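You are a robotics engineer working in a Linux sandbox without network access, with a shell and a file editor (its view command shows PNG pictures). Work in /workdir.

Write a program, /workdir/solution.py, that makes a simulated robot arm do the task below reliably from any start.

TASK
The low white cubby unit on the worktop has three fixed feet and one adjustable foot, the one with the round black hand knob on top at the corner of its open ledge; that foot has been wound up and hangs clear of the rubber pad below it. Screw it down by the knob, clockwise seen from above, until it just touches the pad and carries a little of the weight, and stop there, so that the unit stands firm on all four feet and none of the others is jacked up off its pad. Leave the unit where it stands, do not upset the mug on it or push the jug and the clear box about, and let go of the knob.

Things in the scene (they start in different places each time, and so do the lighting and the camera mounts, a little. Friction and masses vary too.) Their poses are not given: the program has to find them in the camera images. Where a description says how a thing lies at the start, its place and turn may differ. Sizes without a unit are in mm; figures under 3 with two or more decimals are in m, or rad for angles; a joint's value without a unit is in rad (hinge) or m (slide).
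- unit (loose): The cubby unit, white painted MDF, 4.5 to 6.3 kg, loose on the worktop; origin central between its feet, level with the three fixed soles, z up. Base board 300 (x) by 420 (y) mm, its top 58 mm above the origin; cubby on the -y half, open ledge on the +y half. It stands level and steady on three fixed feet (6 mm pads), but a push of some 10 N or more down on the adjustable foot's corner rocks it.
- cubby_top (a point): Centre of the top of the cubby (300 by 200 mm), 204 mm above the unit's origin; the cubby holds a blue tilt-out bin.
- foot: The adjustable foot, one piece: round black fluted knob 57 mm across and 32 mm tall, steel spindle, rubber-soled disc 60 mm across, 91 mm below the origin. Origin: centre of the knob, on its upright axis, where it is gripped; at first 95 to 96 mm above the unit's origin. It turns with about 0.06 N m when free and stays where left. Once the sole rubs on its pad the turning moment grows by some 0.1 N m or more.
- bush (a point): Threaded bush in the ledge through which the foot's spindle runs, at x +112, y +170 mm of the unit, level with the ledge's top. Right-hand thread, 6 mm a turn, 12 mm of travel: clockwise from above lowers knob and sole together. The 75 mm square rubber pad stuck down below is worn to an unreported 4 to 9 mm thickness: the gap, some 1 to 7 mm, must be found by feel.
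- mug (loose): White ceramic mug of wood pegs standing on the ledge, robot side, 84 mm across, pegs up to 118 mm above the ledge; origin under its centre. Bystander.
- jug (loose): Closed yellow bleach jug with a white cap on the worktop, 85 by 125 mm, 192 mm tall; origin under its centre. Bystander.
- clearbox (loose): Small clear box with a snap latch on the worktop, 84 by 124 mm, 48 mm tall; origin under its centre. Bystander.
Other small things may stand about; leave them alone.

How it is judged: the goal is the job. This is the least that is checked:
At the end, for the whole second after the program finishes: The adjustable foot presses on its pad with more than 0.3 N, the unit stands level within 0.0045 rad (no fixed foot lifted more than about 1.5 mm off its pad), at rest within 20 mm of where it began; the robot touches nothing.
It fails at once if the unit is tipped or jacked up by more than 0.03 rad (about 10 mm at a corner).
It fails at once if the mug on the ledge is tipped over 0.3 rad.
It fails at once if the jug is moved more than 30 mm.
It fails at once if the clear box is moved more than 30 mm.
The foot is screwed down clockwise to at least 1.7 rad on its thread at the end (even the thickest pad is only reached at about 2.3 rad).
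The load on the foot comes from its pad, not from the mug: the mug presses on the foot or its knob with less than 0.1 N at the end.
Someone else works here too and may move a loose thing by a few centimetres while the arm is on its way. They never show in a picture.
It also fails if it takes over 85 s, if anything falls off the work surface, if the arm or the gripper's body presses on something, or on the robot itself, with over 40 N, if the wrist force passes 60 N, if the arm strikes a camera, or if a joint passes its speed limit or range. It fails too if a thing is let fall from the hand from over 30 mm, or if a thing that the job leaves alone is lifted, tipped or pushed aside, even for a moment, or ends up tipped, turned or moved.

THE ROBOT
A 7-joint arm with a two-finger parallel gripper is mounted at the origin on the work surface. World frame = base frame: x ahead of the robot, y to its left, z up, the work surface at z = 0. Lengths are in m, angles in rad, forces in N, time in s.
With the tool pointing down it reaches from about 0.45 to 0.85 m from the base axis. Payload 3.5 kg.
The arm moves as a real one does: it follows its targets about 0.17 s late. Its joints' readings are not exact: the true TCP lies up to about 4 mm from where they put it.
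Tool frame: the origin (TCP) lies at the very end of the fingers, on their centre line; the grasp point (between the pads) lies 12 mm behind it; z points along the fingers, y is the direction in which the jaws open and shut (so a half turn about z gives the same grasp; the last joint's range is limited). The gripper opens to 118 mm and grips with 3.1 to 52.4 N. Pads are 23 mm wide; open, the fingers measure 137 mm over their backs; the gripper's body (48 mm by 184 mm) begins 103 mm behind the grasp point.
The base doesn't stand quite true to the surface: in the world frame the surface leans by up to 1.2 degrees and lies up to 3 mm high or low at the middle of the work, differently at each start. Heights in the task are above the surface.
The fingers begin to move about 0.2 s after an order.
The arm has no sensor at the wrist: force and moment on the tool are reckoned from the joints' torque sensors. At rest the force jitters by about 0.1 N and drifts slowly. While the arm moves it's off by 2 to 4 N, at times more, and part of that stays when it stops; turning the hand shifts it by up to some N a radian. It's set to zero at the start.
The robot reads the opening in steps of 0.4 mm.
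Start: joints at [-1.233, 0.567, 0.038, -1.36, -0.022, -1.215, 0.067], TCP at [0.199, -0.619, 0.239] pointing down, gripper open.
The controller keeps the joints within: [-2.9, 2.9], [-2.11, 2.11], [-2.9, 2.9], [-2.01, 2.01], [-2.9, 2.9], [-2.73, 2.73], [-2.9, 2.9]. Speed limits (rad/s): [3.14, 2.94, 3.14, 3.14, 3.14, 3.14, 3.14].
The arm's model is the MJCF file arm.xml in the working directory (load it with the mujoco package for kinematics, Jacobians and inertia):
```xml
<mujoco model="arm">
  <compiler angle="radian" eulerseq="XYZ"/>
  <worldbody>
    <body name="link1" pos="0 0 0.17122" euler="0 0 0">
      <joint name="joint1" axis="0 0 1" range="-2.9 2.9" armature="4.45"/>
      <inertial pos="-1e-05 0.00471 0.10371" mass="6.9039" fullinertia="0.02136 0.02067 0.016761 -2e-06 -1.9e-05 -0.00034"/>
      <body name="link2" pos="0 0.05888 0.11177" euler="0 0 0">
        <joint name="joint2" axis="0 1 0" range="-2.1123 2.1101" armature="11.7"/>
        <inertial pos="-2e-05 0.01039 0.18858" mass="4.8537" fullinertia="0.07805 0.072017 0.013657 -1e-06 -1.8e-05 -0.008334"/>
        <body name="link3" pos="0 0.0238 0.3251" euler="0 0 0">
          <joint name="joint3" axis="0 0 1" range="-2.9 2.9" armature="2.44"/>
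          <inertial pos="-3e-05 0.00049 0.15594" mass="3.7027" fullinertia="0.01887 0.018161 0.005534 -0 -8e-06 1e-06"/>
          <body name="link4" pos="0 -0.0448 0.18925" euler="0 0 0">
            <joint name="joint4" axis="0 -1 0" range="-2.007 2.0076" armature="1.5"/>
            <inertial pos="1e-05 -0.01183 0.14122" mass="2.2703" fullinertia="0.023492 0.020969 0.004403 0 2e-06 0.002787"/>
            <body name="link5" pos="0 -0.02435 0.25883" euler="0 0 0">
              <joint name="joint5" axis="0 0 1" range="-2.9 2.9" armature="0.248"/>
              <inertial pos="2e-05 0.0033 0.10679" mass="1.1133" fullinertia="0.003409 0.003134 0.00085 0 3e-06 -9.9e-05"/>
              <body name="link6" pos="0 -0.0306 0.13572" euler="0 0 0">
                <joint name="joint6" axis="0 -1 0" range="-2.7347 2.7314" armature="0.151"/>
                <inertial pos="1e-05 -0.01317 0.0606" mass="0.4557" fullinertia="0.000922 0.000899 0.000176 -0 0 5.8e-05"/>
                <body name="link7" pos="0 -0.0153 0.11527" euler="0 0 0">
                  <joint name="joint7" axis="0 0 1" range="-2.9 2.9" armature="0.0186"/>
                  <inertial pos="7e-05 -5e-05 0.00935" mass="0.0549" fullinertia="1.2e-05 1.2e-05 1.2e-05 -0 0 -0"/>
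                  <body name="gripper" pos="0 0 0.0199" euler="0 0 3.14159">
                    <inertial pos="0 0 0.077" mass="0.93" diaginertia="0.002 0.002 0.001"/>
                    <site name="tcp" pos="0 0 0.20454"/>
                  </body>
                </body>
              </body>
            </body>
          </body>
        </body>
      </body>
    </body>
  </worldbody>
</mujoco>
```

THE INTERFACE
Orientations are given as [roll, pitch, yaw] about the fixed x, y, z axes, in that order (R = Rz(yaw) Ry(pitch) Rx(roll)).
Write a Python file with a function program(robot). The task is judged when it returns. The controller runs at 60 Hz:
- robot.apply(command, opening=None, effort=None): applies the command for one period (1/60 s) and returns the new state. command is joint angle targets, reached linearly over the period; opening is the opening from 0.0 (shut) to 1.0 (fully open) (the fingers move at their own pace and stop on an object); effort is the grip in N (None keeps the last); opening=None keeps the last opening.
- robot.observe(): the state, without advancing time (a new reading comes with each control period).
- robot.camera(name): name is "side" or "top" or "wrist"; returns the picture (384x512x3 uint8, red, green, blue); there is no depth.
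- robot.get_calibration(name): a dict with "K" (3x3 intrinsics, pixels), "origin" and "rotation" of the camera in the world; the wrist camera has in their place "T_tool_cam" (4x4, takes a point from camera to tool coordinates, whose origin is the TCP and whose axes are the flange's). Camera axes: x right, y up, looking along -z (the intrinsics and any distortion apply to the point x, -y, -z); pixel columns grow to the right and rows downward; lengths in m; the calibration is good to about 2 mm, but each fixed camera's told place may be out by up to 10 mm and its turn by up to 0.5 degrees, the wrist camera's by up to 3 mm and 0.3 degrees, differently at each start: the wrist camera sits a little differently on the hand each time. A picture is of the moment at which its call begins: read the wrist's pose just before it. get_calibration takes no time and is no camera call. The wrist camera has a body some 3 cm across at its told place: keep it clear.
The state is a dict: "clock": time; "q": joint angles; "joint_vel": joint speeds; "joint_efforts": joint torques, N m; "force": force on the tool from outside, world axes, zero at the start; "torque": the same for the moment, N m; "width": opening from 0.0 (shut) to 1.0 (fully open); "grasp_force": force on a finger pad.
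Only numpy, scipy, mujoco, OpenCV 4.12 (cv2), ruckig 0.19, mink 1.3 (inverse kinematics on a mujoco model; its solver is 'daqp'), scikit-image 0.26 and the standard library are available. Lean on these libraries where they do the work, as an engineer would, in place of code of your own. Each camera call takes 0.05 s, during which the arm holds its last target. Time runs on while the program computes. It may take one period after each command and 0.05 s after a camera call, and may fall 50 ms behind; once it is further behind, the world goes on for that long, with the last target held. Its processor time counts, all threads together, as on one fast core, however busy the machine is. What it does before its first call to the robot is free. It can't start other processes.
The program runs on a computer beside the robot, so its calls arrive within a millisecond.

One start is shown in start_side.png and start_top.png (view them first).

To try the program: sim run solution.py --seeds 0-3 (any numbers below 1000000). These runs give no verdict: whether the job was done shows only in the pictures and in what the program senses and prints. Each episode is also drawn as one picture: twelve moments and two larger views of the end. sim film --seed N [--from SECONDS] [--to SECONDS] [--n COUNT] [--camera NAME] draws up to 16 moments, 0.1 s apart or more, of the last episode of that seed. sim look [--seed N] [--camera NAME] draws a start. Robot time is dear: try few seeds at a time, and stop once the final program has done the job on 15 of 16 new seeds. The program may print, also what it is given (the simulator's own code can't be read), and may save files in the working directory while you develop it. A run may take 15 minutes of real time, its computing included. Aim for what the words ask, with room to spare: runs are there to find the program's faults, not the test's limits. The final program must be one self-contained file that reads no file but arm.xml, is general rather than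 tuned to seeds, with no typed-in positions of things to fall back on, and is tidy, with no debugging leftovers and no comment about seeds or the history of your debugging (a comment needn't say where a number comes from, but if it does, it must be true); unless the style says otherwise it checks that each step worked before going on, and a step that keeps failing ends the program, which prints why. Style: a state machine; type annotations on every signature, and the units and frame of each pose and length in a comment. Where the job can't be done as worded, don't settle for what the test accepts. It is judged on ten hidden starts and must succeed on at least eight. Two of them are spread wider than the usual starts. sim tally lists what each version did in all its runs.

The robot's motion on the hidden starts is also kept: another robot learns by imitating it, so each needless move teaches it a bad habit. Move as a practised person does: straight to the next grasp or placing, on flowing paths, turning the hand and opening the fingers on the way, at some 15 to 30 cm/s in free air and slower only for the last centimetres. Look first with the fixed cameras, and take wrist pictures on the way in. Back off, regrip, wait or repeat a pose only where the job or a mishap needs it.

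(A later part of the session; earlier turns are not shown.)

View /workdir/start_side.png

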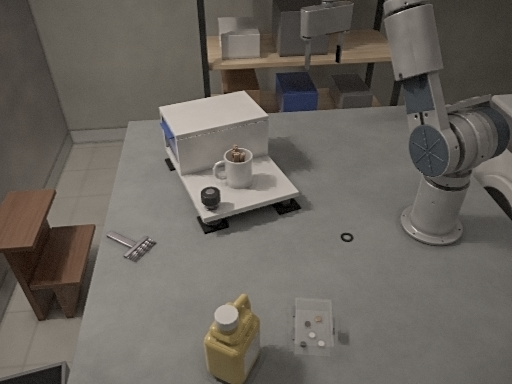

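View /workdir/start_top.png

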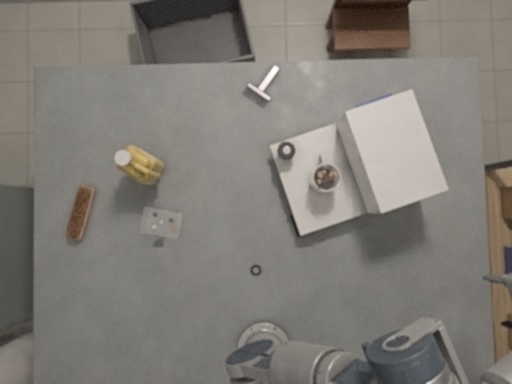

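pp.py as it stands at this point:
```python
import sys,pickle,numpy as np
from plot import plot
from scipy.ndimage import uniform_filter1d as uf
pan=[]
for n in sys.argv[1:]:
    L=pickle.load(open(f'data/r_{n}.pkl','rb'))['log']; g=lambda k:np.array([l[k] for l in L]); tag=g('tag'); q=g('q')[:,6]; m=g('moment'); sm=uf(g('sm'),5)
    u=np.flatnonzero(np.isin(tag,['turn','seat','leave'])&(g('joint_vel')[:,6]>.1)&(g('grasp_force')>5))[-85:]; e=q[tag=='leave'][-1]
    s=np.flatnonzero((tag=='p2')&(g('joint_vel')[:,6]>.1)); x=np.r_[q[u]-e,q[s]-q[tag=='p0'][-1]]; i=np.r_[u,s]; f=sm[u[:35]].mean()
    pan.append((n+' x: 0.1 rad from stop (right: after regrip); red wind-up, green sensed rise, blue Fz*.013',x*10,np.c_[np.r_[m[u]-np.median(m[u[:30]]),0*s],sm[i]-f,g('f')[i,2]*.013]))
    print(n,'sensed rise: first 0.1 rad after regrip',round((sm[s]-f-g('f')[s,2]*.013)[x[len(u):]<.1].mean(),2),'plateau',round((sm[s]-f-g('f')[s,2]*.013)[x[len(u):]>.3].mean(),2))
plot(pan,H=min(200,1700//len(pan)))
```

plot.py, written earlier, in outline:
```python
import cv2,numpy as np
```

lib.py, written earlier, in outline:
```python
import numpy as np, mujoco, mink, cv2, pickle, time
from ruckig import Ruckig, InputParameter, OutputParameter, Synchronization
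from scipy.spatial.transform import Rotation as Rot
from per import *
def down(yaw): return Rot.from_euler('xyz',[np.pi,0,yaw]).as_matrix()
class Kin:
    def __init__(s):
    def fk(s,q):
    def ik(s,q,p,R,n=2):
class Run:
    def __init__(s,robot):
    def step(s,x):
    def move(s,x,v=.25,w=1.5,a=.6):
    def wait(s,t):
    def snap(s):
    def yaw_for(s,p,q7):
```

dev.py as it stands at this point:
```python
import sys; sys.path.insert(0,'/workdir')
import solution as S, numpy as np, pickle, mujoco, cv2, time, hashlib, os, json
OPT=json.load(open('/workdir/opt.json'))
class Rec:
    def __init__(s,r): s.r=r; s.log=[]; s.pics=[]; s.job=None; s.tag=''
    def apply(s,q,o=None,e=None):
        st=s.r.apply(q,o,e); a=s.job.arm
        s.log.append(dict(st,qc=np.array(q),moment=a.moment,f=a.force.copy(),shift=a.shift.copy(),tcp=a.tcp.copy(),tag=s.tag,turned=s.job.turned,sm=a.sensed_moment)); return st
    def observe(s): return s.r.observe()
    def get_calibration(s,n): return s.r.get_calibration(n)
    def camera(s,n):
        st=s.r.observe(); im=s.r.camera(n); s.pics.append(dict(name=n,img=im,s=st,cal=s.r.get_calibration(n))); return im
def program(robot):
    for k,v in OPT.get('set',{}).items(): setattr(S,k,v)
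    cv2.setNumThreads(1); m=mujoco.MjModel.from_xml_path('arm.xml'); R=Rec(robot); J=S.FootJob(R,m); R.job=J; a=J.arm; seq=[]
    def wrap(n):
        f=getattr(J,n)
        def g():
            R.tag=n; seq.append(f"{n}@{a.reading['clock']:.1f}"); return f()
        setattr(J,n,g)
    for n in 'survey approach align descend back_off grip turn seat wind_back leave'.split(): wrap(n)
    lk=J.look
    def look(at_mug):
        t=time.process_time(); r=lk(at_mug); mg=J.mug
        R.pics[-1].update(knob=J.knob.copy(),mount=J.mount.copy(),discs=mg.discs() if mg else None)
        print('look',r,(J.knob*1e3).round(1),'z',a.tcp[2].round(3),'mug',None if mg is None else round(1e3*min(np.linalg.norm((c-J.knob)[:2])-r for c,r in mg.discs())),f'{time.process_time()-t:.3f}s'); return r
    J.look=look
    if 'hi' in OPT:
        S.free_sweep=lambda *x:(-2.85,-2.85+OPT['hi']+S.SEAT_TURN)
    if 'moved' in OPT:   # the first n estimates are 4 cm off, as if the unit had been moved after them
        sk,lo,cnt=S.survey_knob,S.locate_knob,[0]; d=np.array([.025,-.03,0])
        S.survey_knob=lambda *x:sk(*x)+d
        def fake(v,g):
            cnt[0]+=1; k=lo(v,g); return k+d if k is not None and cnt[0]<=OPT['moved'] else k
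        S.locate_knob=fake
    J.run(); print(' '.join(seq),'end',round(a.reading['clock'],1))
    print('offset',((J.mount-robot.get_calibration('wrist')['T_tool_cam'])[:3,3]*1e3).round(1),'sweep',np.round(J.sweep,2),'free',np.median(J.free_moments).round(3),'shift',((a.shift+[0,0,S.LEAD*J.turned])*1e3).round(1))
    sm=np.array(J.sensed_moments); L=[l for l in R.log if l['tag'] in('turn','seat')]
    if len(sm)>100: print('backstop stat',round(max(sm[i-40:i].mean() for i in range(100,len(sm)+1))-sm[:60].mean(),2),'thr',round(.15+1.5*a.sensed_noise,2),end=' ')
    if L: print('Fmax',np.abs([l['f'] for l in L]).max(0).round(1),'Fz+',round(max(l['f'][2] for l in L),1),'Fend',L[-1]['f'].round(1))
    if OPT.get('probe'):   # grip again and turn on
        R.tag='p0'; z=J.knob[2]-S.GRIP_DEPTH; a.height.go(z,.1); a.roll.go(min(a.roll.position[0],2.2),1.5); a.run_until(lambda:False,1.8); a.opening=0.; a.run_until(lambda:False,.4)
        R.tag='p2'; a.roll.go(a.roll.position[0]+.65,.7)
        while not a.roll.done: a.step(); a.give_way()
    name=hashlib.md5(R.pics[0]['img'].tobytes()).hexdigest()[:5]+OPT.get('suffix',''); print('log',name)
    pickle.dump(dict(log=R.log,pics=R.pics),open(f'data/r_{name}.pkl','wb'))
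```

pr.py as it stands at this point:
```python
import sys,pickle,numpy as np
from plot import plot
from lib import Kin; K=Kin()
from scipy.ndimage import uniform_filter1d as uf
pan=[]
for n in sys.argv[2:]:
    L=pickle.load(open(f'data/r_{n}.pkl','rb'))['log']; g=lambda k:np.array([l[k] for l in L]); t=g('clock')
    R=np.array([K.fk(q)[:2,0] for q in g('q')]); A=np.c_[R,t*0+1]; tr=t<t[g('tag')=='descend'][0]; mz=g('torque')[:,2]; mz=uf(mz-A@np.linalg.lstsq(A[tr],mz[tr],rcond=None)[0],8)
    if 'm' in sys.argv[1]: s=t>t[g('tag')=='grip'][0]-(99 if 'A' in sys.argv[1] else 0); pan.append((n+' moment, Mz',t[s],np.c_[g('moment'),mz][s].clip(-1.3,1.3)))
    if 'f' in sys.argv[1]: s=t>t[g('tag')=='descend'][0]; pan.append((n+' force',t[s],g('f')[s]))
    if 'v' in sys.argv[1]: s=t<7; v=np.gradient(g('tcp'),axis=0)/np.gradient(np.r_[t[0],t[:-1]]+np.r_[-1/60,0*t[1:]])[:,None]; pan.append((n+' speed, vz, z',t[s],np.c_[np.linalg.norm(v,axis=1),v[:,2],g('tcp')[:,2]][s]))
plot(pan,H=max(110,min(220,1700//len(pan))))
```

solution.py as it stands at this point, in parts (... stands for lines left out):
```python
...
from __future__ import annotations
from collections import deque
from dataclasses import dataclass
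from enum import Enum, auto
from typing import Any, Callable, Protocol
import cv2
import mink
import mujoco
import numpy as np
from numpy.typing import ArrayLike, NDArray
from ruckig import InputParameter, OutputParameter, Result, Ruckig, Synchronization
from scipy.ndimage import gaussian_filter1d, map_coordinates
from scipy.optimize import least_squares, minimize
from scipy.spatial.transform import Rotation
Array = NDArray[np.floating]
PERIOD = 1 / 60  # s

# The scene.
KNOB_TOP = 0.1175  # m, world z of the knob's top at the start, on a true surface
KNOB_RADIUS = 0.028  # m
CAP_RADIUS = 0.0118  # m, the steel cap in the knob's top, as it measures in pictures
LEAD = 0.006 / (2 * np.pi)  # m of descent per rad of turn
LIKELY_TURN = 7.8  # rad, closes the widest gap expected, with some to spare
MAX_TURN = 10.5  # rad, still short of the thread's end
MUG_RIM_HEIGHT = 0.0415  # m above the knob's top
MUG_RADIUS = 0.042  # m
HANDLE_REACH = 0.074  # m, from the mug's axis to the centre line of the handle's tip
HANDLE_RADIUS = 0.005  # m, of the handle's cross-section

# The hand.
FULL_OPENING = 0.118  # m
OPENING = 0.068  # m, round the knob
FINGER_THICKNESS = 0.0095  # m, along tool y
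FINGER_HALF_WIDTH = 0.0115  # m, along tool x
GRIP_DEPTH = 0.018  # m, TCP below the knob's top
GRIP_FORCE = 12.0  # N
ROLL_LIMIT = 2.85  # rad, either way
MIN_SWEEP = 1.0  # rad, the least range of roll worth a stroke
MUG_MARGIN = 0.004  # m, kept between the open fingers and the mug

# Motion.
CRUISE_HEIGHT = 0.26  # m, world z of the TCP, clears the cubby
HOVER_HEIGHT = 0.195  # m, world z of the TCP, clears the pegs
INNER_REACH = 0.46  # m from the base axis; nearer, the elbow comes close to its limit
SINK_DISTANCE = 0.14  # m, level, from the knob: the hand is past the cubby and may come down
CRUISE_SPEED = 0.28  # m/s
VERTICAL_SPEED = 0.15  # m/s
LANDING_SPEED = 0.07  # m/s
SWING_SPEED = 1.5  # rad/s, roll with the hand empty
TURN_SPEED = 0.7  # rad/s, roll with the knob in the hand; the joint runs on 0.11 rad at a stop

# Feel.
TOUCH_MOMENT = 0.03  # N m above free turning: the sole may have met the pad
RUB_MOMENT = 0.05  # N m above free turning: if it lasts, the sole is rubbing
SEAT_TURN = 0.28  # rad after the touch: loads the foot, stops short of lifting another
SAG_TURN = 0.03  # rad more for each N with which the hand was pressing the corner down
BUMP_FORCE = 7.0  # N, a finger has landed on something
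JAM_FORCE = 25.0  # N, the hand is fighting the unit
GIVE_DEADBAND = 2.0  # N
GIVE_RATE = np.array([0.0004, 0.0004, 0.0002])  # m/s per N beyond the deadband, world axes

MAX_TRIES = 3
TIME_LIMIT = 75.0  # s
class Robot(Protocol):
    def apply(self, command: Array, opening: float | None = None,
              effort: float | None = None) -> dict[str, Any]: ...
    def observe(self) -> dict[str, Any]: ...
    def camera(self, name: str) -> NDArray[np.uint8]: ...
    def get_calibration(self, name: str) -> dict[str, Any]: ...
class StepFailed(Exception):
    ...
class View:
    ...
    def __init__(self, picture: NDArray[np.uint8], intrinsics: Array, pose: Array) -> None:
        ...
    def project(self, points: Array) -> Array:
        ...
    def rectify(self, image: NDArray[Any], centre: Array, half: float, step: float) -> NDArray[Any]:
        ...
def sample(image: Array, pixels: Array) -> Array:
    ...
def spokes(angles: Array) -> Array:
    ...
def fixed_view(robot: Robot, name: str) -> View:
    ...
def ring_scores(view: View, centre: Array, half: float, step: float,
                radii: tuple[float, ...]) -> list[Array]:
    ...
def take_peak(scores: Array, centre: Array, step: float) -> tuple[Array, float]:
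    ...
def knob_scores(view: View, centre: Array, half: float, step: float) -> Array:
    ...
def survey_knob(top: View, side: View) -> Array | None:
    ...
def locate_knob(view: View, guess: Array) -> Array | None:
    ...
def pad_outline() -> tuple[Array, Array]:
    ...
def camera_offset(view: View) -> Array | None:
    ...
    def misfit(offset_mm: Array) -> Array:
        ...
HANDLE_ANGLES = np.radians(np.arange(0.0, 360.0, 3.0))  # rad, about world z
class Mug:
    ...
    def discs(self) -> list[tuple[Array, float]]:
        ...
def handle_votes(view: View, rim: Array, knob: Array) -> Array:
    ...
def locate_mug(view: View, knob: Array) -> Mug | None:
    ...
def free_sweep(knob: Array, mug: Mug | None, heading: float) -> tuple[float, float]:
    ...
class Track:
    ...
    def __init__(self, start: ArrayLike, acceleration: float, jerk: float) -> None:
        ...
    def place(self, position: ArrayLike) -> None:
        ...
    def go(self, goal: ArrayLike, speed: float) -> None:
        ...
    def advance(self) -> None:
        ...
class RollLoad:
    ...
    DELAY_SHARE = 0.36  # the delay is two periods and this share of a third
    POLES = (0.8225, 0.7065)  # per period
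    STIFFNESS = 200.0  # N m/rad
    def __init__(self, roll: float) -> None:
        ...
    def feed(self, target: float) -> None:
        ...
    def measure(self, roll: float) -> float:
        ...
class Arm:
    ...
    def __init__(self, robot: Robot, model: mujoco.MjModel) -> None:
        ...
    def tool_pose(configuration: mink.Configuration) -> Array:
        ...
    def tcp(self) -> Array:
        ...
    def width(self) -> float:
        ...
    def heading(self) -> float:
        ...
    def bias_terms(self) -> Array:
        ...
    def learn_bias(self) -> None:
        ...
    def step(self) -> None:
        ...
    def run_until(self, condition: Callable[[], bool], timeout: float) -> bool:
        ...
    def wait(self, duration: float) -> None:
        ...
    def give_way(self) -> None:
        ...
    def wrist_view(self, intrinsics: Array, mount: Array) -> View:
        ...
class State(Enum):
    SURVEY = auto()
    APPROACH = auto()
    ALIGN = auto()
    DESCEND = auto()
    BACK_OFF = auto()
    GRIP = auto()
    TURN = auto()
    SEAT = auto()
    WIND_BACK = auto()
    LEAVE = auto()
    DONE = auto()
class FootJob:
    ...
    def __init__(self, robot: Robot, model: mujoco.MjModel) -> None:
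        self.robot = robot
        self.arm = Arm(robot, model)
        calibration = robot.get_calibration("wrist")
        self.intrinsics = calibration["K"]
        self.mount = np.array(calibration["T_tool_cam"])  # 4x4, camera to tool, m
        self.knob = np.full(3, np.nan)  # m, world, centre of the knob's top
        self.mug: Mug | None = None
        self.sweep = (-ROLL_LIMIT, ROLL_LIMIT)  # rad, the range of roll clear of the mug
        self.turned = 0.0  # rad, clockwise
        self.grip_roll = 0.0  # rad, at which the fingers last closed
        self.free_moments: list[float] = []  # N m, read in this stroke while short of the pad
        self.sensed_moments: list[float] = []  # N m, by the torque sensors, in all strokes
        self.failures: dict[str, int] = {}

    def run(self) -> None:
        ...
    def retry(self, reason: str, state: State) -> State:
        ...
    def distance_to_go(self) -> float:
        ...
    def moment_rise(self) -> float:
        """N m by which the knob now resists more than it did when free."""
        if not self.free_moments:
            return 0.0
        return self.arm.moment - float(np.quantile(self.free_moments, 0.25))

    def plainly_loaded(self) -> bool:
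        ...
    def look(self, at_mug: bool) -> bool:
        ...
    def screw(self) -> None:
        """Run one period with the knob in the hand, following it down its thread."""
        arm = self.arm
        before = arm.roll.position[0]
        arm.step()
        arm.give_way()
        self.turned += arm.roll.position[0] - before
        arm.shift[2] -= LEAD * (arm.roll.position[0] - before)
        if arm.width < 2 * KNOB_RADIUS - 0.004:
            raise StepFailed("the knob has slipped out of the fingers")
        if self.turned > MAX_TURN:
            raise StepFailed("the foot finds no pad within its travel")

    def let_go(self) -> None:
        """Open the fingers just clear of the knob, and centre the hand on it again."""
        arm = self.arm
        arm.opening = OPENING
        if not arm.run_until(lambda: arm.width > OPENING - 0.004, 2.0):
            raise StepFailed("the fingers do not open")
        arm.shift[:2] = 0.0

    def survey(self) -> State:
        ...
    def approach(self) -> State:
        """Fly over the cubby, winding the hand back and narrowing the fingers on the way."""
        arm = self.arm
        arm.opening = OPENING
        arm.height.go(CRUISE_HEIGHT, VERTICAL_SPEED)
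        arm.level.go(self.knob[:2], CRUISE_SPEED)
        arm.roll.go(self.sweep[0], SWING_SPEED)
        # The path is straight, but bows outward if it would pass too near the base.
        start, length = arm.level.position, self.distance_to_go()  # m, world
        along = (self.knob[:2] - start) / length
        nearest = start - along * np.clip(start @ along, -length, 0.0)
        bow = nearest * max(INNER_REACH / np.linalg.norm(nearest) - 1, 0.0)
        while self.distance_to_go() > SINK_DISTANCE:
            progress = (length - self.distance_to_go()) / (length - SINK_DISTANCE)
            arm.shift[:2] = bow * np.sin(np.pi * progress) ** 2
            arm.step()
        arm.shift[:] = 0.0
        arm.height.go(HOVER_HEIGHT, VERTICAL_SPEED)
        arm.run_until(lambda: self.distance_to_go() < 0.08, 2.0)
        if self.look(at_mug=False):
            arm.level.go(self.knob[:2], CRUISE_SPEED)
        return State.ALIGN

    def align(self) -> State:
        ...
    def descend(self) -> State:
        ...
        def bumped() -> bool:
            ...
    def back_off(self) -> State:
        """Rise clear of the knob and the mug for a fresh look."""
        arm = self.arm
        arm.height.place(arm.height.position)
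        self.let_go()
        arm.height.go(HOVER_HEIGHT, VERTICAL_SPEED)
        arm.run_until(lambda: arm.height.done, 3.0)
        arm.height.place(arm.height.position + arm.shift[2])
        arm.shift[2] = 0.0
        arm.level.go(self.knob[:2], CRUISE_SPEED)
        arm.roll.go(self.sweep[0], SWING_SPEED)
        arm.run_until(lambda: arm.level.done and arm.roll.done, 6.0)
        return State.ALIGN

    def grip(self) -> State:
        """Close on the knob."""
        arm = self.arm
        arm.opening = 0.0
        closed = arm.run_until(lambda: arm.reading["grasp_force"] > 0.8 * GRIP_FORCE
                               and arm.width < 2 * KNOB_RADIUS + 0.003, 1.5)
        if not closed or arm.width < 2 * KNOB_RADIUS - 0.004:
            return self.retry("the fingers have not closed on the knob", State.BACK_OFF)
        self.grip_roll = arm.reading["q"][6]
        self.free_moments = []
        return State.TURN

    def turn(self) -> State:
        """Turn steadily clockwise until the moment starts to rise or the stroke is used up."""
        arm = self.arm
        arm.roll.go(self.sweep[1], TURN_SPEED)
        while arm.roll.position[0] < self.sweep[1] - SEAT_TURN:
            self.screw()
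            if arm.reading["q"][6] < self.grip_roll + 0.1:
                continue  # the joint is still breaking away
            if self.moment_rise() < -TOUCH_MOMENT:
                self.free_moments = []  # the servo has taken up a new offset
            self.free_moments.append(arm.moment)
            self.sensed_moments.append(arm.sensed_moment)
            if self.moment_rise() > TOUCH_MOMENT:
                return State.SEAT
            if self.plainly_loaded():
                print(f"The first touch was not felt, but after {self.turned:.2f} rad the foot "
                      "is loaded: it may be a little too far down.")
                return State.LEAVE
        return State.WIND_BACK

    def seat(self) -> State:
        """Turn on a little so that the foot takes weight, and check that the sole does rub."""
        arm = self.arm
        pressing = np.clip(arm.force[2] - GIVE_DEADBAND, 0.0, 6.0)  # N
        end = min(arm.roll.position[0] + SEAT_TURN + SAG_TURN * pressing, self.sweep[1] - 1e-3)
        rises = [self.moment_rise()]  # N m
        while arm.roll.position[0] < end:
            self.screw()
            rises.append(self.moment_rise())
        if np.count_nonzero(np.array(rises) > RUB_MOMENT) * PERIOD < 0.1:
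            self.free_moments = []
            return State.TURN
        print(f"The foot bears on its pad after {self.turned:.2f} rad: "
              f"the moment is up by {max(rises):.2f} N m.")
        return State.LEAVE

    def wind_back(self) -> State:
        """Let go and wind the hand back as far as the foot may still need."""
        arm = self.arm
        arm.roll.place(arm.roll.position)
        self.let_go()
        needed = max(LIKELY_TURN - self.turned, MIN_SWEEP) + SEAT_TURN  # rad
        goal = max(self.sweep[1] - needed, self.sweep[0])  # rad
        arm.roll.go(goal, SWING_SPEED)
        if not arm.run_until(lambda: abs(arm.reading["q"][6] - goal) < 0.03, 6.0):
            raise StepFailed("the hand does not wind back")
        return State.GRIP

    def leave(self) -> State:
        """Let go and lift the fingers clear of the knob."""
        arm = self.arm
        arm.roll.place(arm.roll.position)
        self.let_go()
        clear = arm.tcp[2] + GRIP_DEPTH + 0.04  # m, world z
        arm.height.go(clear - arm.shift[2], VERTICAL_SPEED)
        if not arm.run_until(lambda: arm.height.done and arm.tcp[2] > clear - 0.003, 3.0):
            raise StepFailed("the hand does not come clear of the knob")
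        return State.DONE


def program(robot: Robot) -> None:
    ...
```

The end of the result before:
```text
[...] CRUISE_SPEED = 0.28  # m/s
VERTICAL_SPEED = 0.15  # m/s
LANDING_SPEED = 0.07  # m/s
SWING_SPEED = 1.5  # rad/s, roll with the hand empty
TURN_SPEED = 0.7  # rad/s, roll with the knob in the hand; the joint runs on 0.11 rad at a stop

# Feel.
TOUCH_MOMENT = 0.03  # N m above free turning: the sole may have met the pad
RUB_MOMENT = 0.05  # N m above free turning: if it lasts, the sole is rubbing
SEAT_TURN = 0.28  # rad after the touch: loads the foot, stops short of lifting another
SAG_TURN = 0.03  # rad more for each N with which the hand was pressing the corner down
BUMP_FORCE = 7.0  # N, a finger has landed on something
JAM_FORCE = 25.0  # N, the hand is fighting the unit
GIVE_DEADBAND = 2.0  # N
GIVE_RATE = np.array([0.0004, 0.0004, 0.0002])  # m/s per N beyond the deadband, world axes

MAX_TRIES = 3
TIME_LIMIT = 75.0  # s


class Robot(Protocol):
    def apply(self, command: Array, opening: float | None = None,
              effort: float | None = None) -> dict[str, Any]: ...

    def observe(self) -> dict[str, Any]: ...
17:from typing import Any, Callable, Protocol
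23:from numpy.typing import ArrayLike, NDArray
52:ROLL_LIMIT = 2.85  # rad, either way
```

```bash
cd /workdir; echo '{"probe":1}' > opt.json; sim run dev.py --seeds 310,303 | tee out.txt | grep -e bears -e Fmax -e survey; python pp.py $(grep ' log ' out.txt | awk '{print $2}'); python pr.py mf $(grep ' log ' out.txt | awk '{print $2}')
python - <<'E'
import cv2,numpy as np
t=[cv2.resize(cv2.imread(f'pics/film_88_{s}.png')[675:,:600],(400,300),interpolation=cv2.INTER_AREA) for s in range(300,316)]
cv2.imwrite('pics/z.png',np.vstack([np.hstack(t[i:i+4]) for i in range(0,16,4)]))
E
sim tally | head -7
```

View /workdir/pics/p.png

View /workdir/pics/z.png

```text
    The foot bears on its pad after 7.19 rad: the moment is up by 0.18 N m.
    survey@0.0 approach@0.0 align@3.3 descend@3.7 grip@5.1 turn@5.4 wind_back@13.3 grip@15.7 turn@16.0 seat@18.2 leave@18.7 end 19.8
    backstop stat 0.22 thr 0.38 Fmax [ 9.9 10.6 16.6] Fz+ 10.4 Fend [ 0.9 -0.8 -4. ]
    The foot bears on its pad after 8.99 rad: the moment is up by 0.06 N m.
    survey@0.0 approach@0.0 align@3.0 descend@3.4 grip@4.7 turn@5.0 wind_back@12.9 grip@15.3 turn@15.6 wind_back@19.2 grip@20.7 turn@21.0 seat@22.2 leave@22.8 end 23.9
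    backstop stat 0.26 thr 0.27 Fmax [ 7.6 11.4 10.5] Fz+ 10.5 Fend [5.3 0.5 9. ]
92b7e sensed rise: first 0.1 rad after regrip 0.08 plateau 0.15
0ea60 sensed rise: first 0.1 rad after regrip -0.09 plateau 0.05
versions 1-1: 12 runs
version 2, e1.py: 1 runs, on seeds 11; peak wrist force 1 N, highest fall 0 mm, largest shift of a thing to be left alone 0 mm
version 3, e2.py: 1 runs, on seeds 11; peak wrist force 20 N, highest fall 0 mm, largest shift of a thing to be left alone 1 mm
version 4, e3.py: 5 runs, on seeds 4-5,41,69,85; peak wrist force 1 N, highest fall 0 mm, largest shift of a thing to be left alone 0 mm
version 5, dev.py: 8 runs, on seeds 4-5,11,85; peak wrist force 16 N, highest fall 0 mm, largest shift of a thing to be left alone 6 mm
version 6, dev.py: 5 runs, on seeds 4,11,41,69,85; peak wrist force 20 N, highest fall 0 mm, largest shift of a thing to be left alone 7 mm
version 7, dev.py: 6 runs, on seeds 0-1,5,41,69,85; peak wrist force 23 N, highest fall 0 mm, largest shift of a thing to be left alone 1 mm
```

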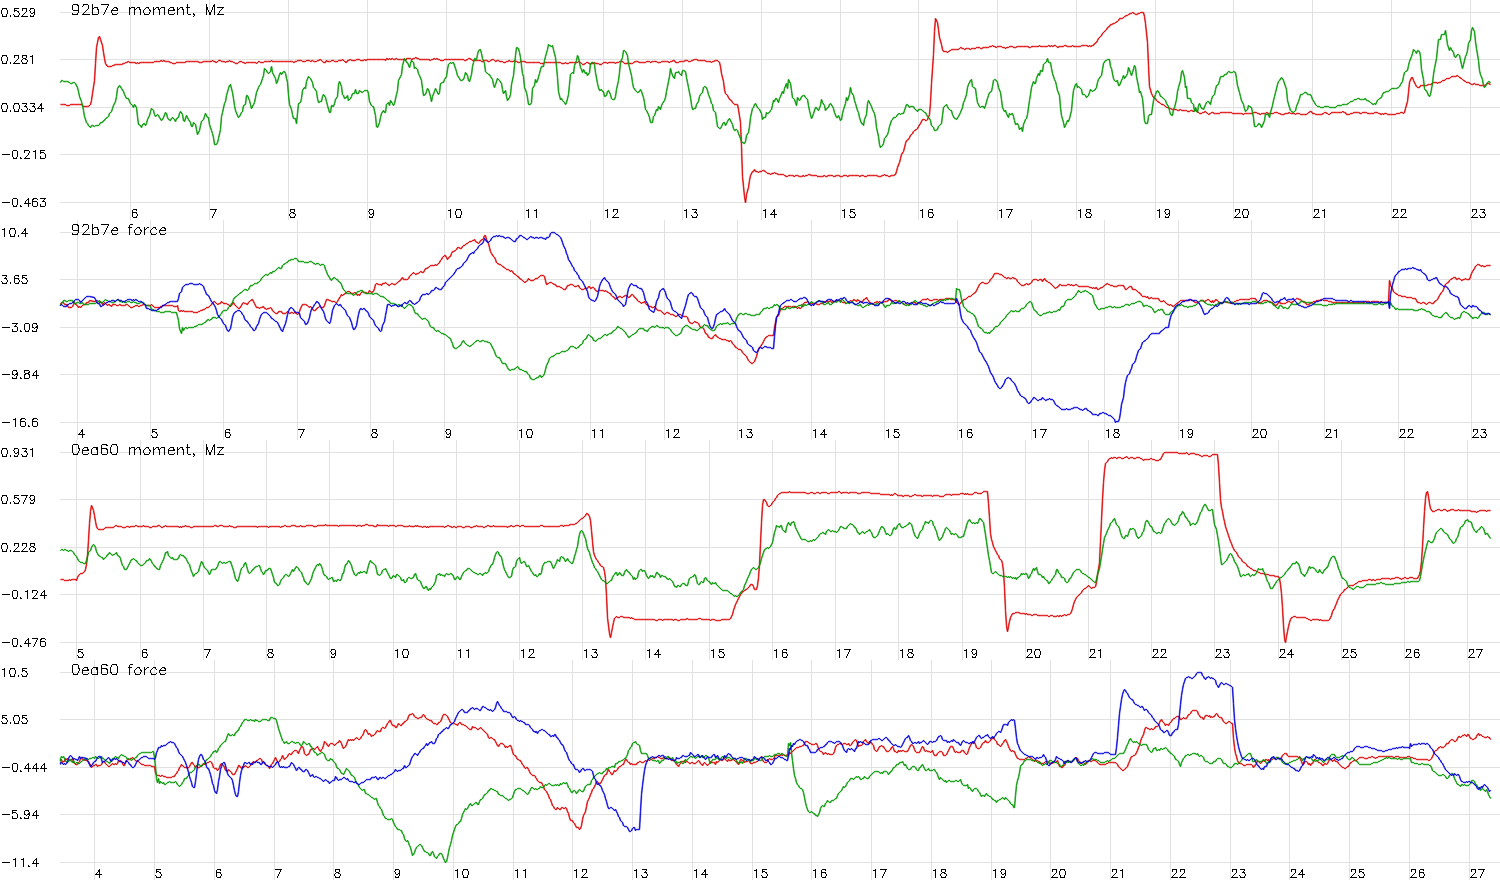

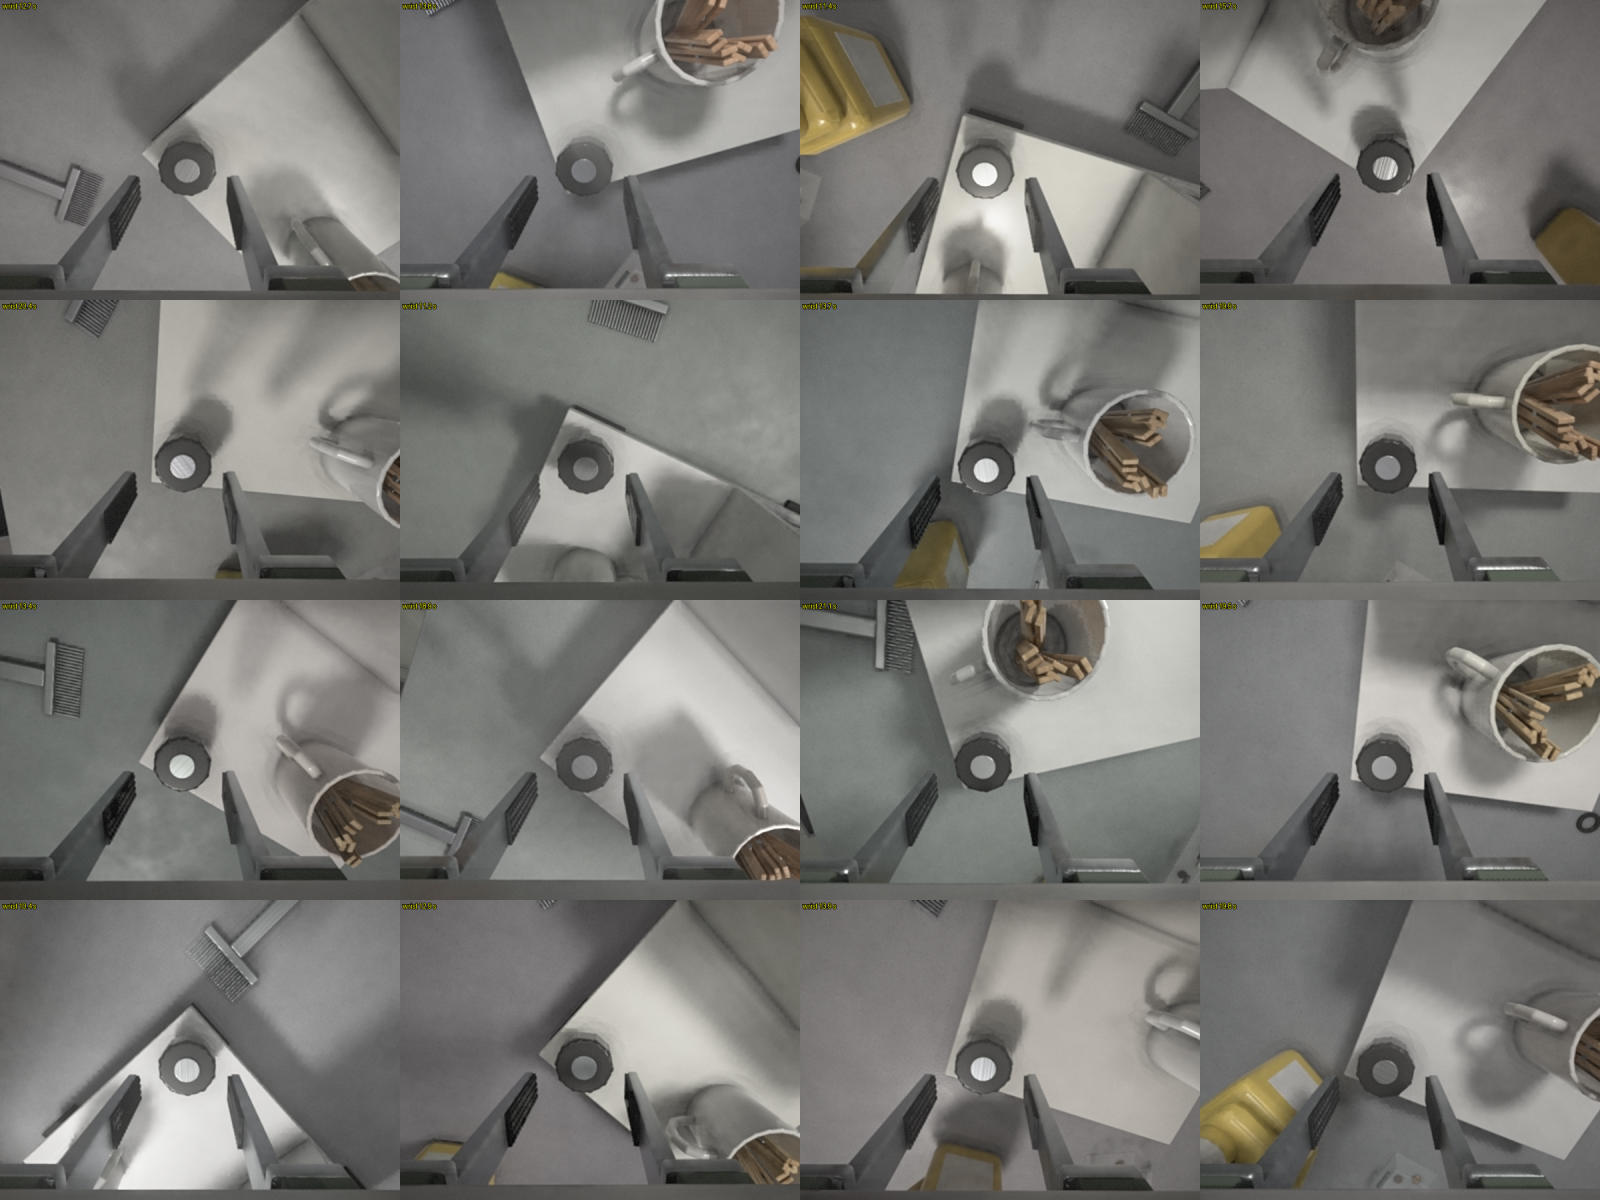

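```bash
cd /workdir; cat > pz.py <<'E'
import pickle,numpy as np,sys
from plot import plot
from lib import Kin
K=Kin(); pan=[]
for n in sys.argv[1:]:
    L=pickle.load(open(f'data/r_{n}.pkl','rb'))['log']; g=lambda k:np.array([l[k] for l in L]); t=g('clock'); tag=g('tag'); s=(t>t[tag=='grip'][0])&(t<t[tag=='leave'][0]+.3)
    P=g('tcp'); i=np.flatnonzero(s)[0]; lead=g('turned')*6/6.283
    pan+=[(n+' F',t[s],g('f')[s]),('actual x,y,z+lead mm',t[s],((P-P[i])*1e3+lead[:,None]*[0,0,1])[s]),('shift',t[s],(g('shift')*1e3+lead[:,None]*[0,0,1])[s]),('joint err mrad 1,2,3,4,5,6',t[s],((g('qc')-g('q'))[s,:6]*1e3).clip(-15,15))]
plot(pan,H=200)
E
python pz.py 92b7e 0ea60
```

View /workdir/pics/p.png

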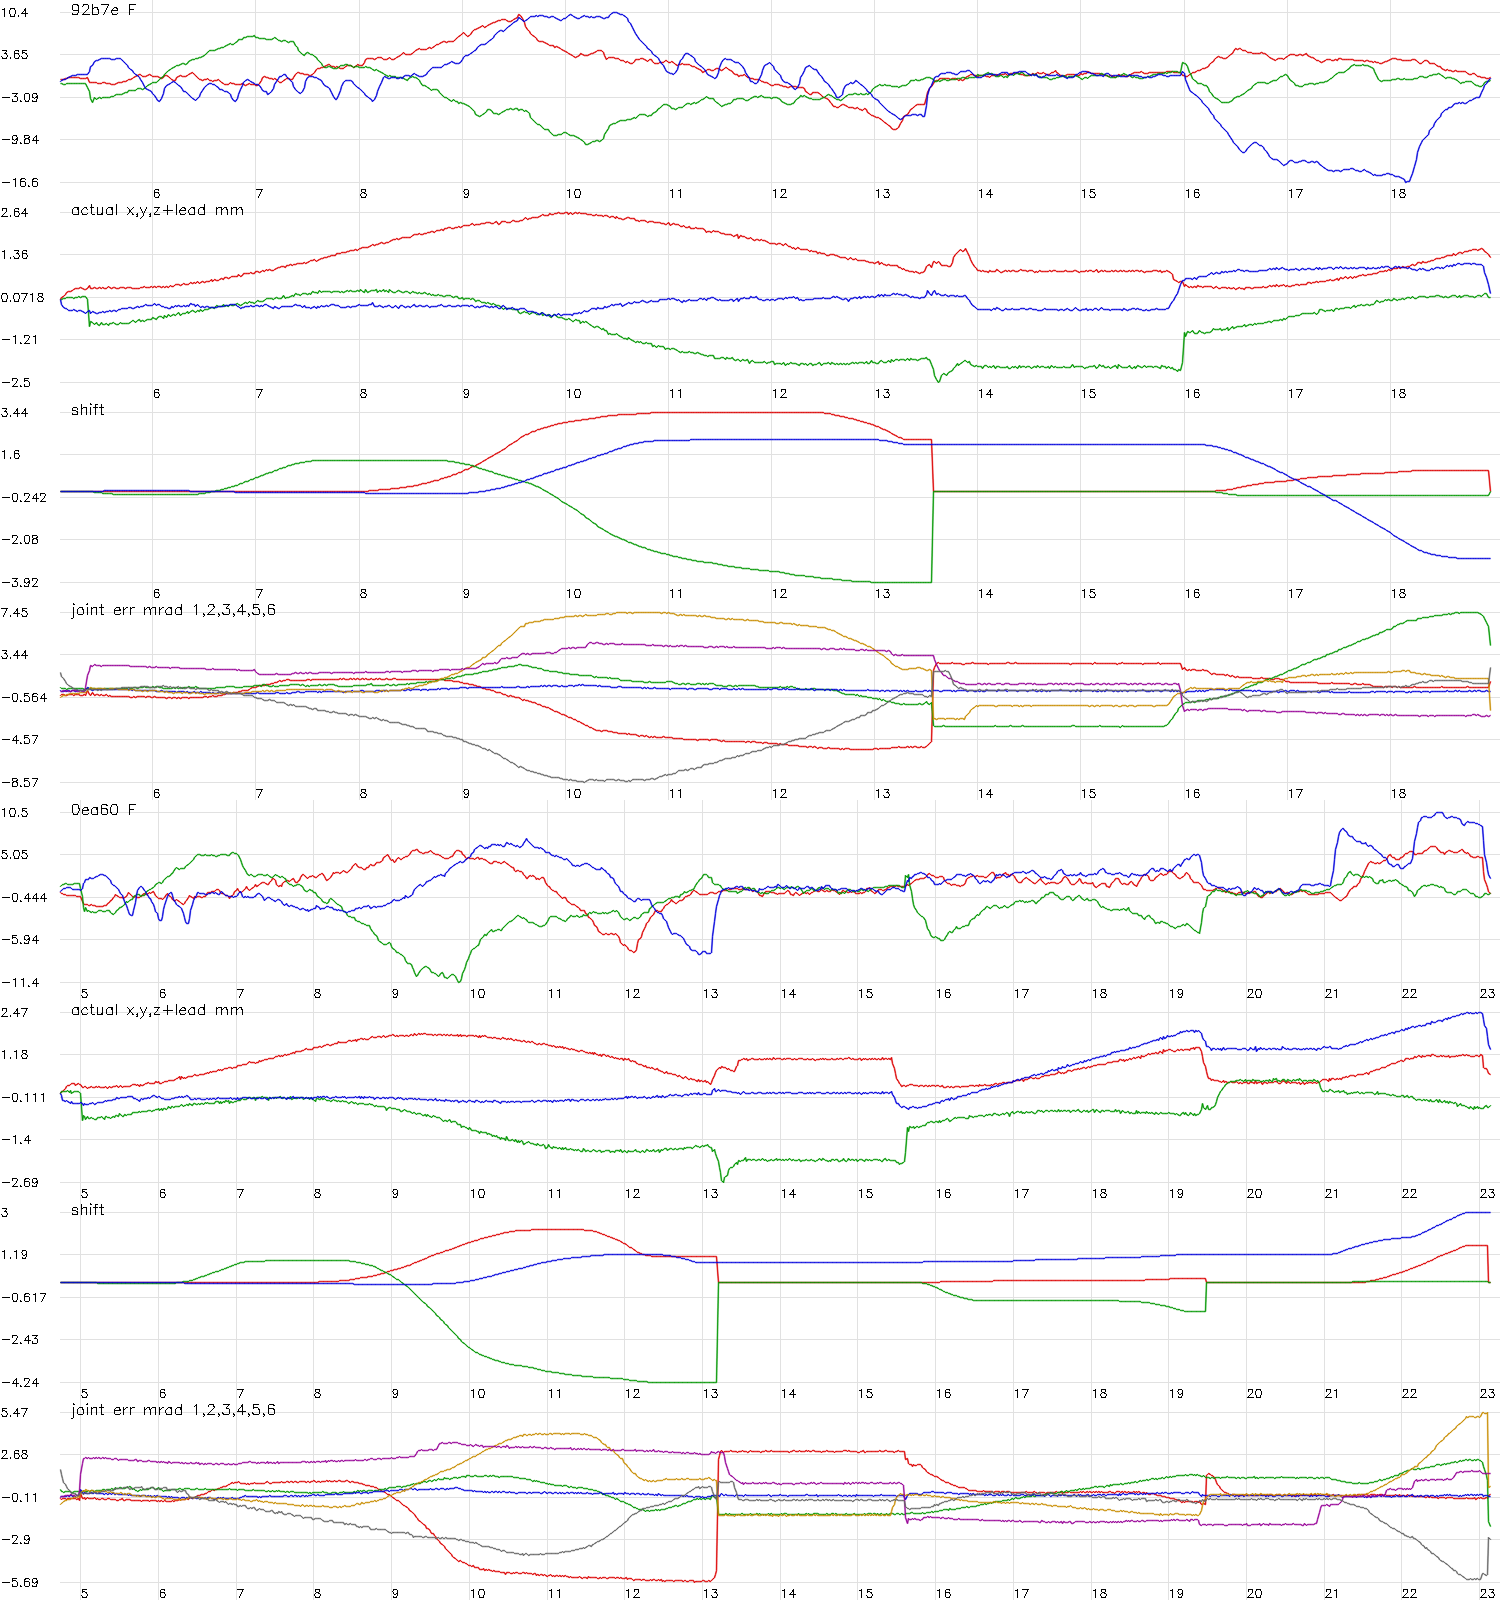

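```bash
cd /workdir; python - <<'E'
s=open('solution.py').read()
def rep(a,b):
    global s
    assert s.count(a)==1,a
    s=s.replace(a,b)
def between(a,b,new):
    global s
    i=s.index(a); j=s.index(b,i); s=s[:i]+new+s[j:]
rep("GRIP_FORCE = 12.0  # N\n","GRIP_FORCE = 12.0  # N\nFINGER_DELAY = 0.2  # s from an order until the fingers move\nRUN_UP = 0.4  # s for the last joint to settle into a steady turn\n")
rep("SEAT_TURN = 0.28","BEARING_MOMENT = 0.13  # N m above free turning: the foot already carries weight\nCHECK_TURN = 0.1  # rad, enough to tell that a rise lasts\nSEAT_TURN = 0.28")
between("        self.grip_roll = 0.0","        self.sensed_moments:","""        self.empty_moment = 0.0  # N m, what the last joint would read now with an empty hand
        self.free_moments: list[float] = []  # N m, taken by the knob while short of the pad
""")
rep("        return self.arm.moment - float(np.quantile(self.free_moments, 0.25))","        return self.arm.moment - self.empty_moment - float(np.median(self.free_moments))")
rep("        arm.shift[:2] = 0.0\n","        arm.shift[:] = [0.0, 0.0, -LEAD * self.turned]\n")
rep("""        arm.height.place(arm.height.position)
        self.let_go()""","""        arm.height.place(arm.height.position)
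        arm.roll.place(arm.roll.position)
        self.let_go()""")
# the hand's height follows the thread through its own track, so the shift is pure give
rep("        arm.shift[:] = [0.0, 0.0, -LEAD * self.turned]\n","        arm.shift[:] = 0.0\n")
rep("        arm.shift[2] -= LEAD * (arm.roll.position[0] - before)\n","        arm.height.place(arm.height.position - LEAD * (arm.roll.position[0] - before))\n")
rep("""        arm.run_until(lambda: arm.height.done, 3.0)
        arm.height.place(arm.height.position + arm.shift[2])
        arm.shift[2] = 0.0
""","""        arm.run_until(lambda: arm.height.done, 3.0)
""")
rep("clear - arm.shift[2]","clear")
between("    def grip(","    def wind_back",'''    def grip(self) -> State:
        """Start turning and close on the knob on the move, noting the moment just before.

        The step in the moment is then the knob's own, so a foot that met its pad in the last
        instant of one stroke is felt at the start of the next.
        """
        arm = self.arm
        arm.roll.go(self.sweep[1], TURN_SPEED)
        arm.wait(RUN_UP - FINGER_DELAY)
        arm.opening = 0.0
        arm.wait(FINGER_DELAY)
        self.empty_moment = arm.moment
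        closed = arm.run_until(lambda: arm.reading["grasp_force"] > 0.8 * GRIP_FORCE
                               and arm.width < 2 * KNOB_RADIUS + 0.003, 0.6)
        if not closed or arm.width < 2 * KNOB_RADIUS - 0.004:
            return self.retry("the fingers have not closed on the knob", State.BACK_OFF)
        for _ in range(round(0.1 / PERIOD)):  # let the jolt of closing die away
            self.screw()
        return State.TURN

    def turn(self) -> State:
        """Turn steadily clockwise until the moment starts to rise or the stroke is used up."""
        arm = self.arm
        while arm.roll.position[0] < self.sweep[1] - SEAT_TURN:
            self.screw()
            rise = self.moment_rise()
            if rise > TOUCH_MOMENT:
                return State.SEAT
            if rise < -TOUCH_MOMENT:
                self.empty_moment += rise  # the servo has taken up a new offset
            self.free_moments.append(arm.moment - self.empty_moment)
            self.sensed_moments.append(arm.sensed_moment)
            if self.plainly_loaded():
                print(f"The first touch was not felt, but after {self.turned:.2f} rad the foot "
                      "is loaded: it may be a little too far down.")
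                return State.LEAVE
        return State.WIND_BACK

    def seat(self) -> State:
        """Turn on a little so that the foot takes weight, and check that the sole does rub."""
        arm = self.arm
        rises = [self.moment_rise()]  # N m
        pressing = np.clip(arm.force[2] - GIVE_DEADBAND, 0.0, 6.0)  # N
        further = (CHECK_TURN if rises[0] > BEARING_MOMENT else SEAT_TURN) + SAG_TURN * pressing
        end = min(arm.roll.position[0] + further, self.sweep[1] - 1e-3)  # rad
        while arm.roll.position[0] < end:
            self.screw()
            rises.append(self.moment_rise())
        rubbed = np.count_nonzero(np.array(rises) > RUB_MOMENT) * PERIOD * TURN_SPEED  # rad
        if rubbed < 0.7 * CHECK_TURN:
            self.empty_moment += rises[-1]
            return State.TURN
        print(f"The foot bears on its pad after {self.turned:.2f} rad: "
              f"the moment is up by {max(rises):.2f} N m.")
        return State.LEAVE

''')
rep("LIKELY_TURN = 7.8 ","LIKELY_TURN = 7.8 ")
open('solution.py','w').write(s)
s=open('dev.py').read()
s=s.replace("'shift',((a.shift+[0,0,S.LEAD*J.turned])*1e3).round(1)","").replace("z=J.knob[2]-S.GRIP_DEPTH;","z=J.knob[2]-S.GRIP_DEPTH-S.LEAD*J.turned;").replace("sm=a.sensed_moment)","sm=a.sensed_moment,rise=a.moment-s.job.empty_moment)")
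open('dev.py','w').write(s)
s=open('pr.py').read().replace("np.c_[g('moment'),mz][s].clip(-1.3,1.3)","np.c_[g('rise'),mz][s].clip(-.1,.5)")
open('pr.py','w').write(s)
E
f(){ echo "== $1"; echo "$1" > opt.json; sim run dev.py --seeds $2 | grep -v -e drawn -e printed -e ' run$' -e look -e peaks; }
f '{}' 303,310,3; f '{"hi":1.88,"suffix":"a"}' 0;  f '{"hi":5.58,"suffix":"a"}' 303; python pr.py mf 0ea60 92b7e 2b760 7b48da 0ea60a
```

View /workdir/pics/p.png

```text
== {}
seed 303: ran (18.55 s)
    The foot bears on its pad after 5.54 rad: the moment is up by 0.21 N m.
    survey@0.0 approach@0.0 align@3.0 descend@3.4 grip@4.7 turn@5.3 wind_back@12.6 grip@15.2 turn@15.8 seat@15.8 leave@16.2 end 17.2
    offset [-1.8 -1.1  1.8] sweep [-2.85  2.85] free 0.077
    backstop stat 0.0 thr 0.27 Fmax [6.8 9.  9.3] Fz+ 9.3 Fend [-0.4 -2.2 -0.3]
    log 0ea60
seed 310: ran (20.9 s)
    The foot bears on its pad after 6.93 rad: the moment is up by 0.20 N m.
    survey@0.0 approach@0.0 align@3.3 descend@3.7 grip@5.1 turn@5.7 wind_back@13.0 grip@15.5 turn@16.1 seat@18.1 leave@18.5 end 19.6
    offset [-1.5  1.1  1.4] sweep [-2.85  2.85] free 0.08
    backstop stat 0.24 thr 0.38 Fmax [ 9.  10.5 12.7] Fz+ 10.1 Fend [ 1.5  1.6 -1. ]
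    log 92b7e
seed 3: ran (19.28 s)
    The foot bears on its pad after 6.10 rad: the moment is up by 0.16 N m.
    survey@0.0 approach@0.0 align@2.9 descend@3.3 grip@4.6 turn@5.2 wind_back@12.5 grip@15.1 turn@15.7 seat@16.5 leave@16.9 end 18.0
    offset [-0.5  0.3  3.4] sweep [-2.85  2.85] free 0.071
    backstop stat 0.07 thr 0.18 Fmax [4.3 4.  8.5] Fz+ 1.2 Fend [0.7 3.9 1.2]
    log 2b760
== {"hi":1.88,"suffix":"a"}
seed 0: ran (12.62 s)
    The foot bears on its pad after 2.10 rad: the moment is up by 0.36 N m.
    survey@0.0 approach@0.0 align@2.5 descend@2.8 grip@4.2 turn@4.8 wind_back@7.0 grip@9.1 turn@9.7 seat@9.8 leave@10.2 end 11.3
    offset [ 1.1 -0.5  3.1] sweep [-2.85 -0.69] free 0.069
    backstop stat -0.01 thr 0.19 Fmax [2.6 1.2 5.8] Fz+ 5.0 Fend [0.6 0.1 4.4]
    log 7b48da
== {"hi":5.58,"suffix":"a"}
seed 303: ran (15.5 s)
    The foot bears on its pad after 5.54 rad: the moment is up by 0.19 N m.
    survey@0.0 approach@0.0 align@3.0 descend@3.4 grip@4.7 turn@5.3 seat@12.7 leave@13.1 end 14.2
    offset [-1.8 -1.1  1.8] sweep [-2.85  3.01] free 0.077
    backstop stat 0.0 thr 0.27 Fmax [9.3 9.  9.3] Fz+ 9.3 Fend [-5.2  2.8 -1.8]
    log 0ea60a
```

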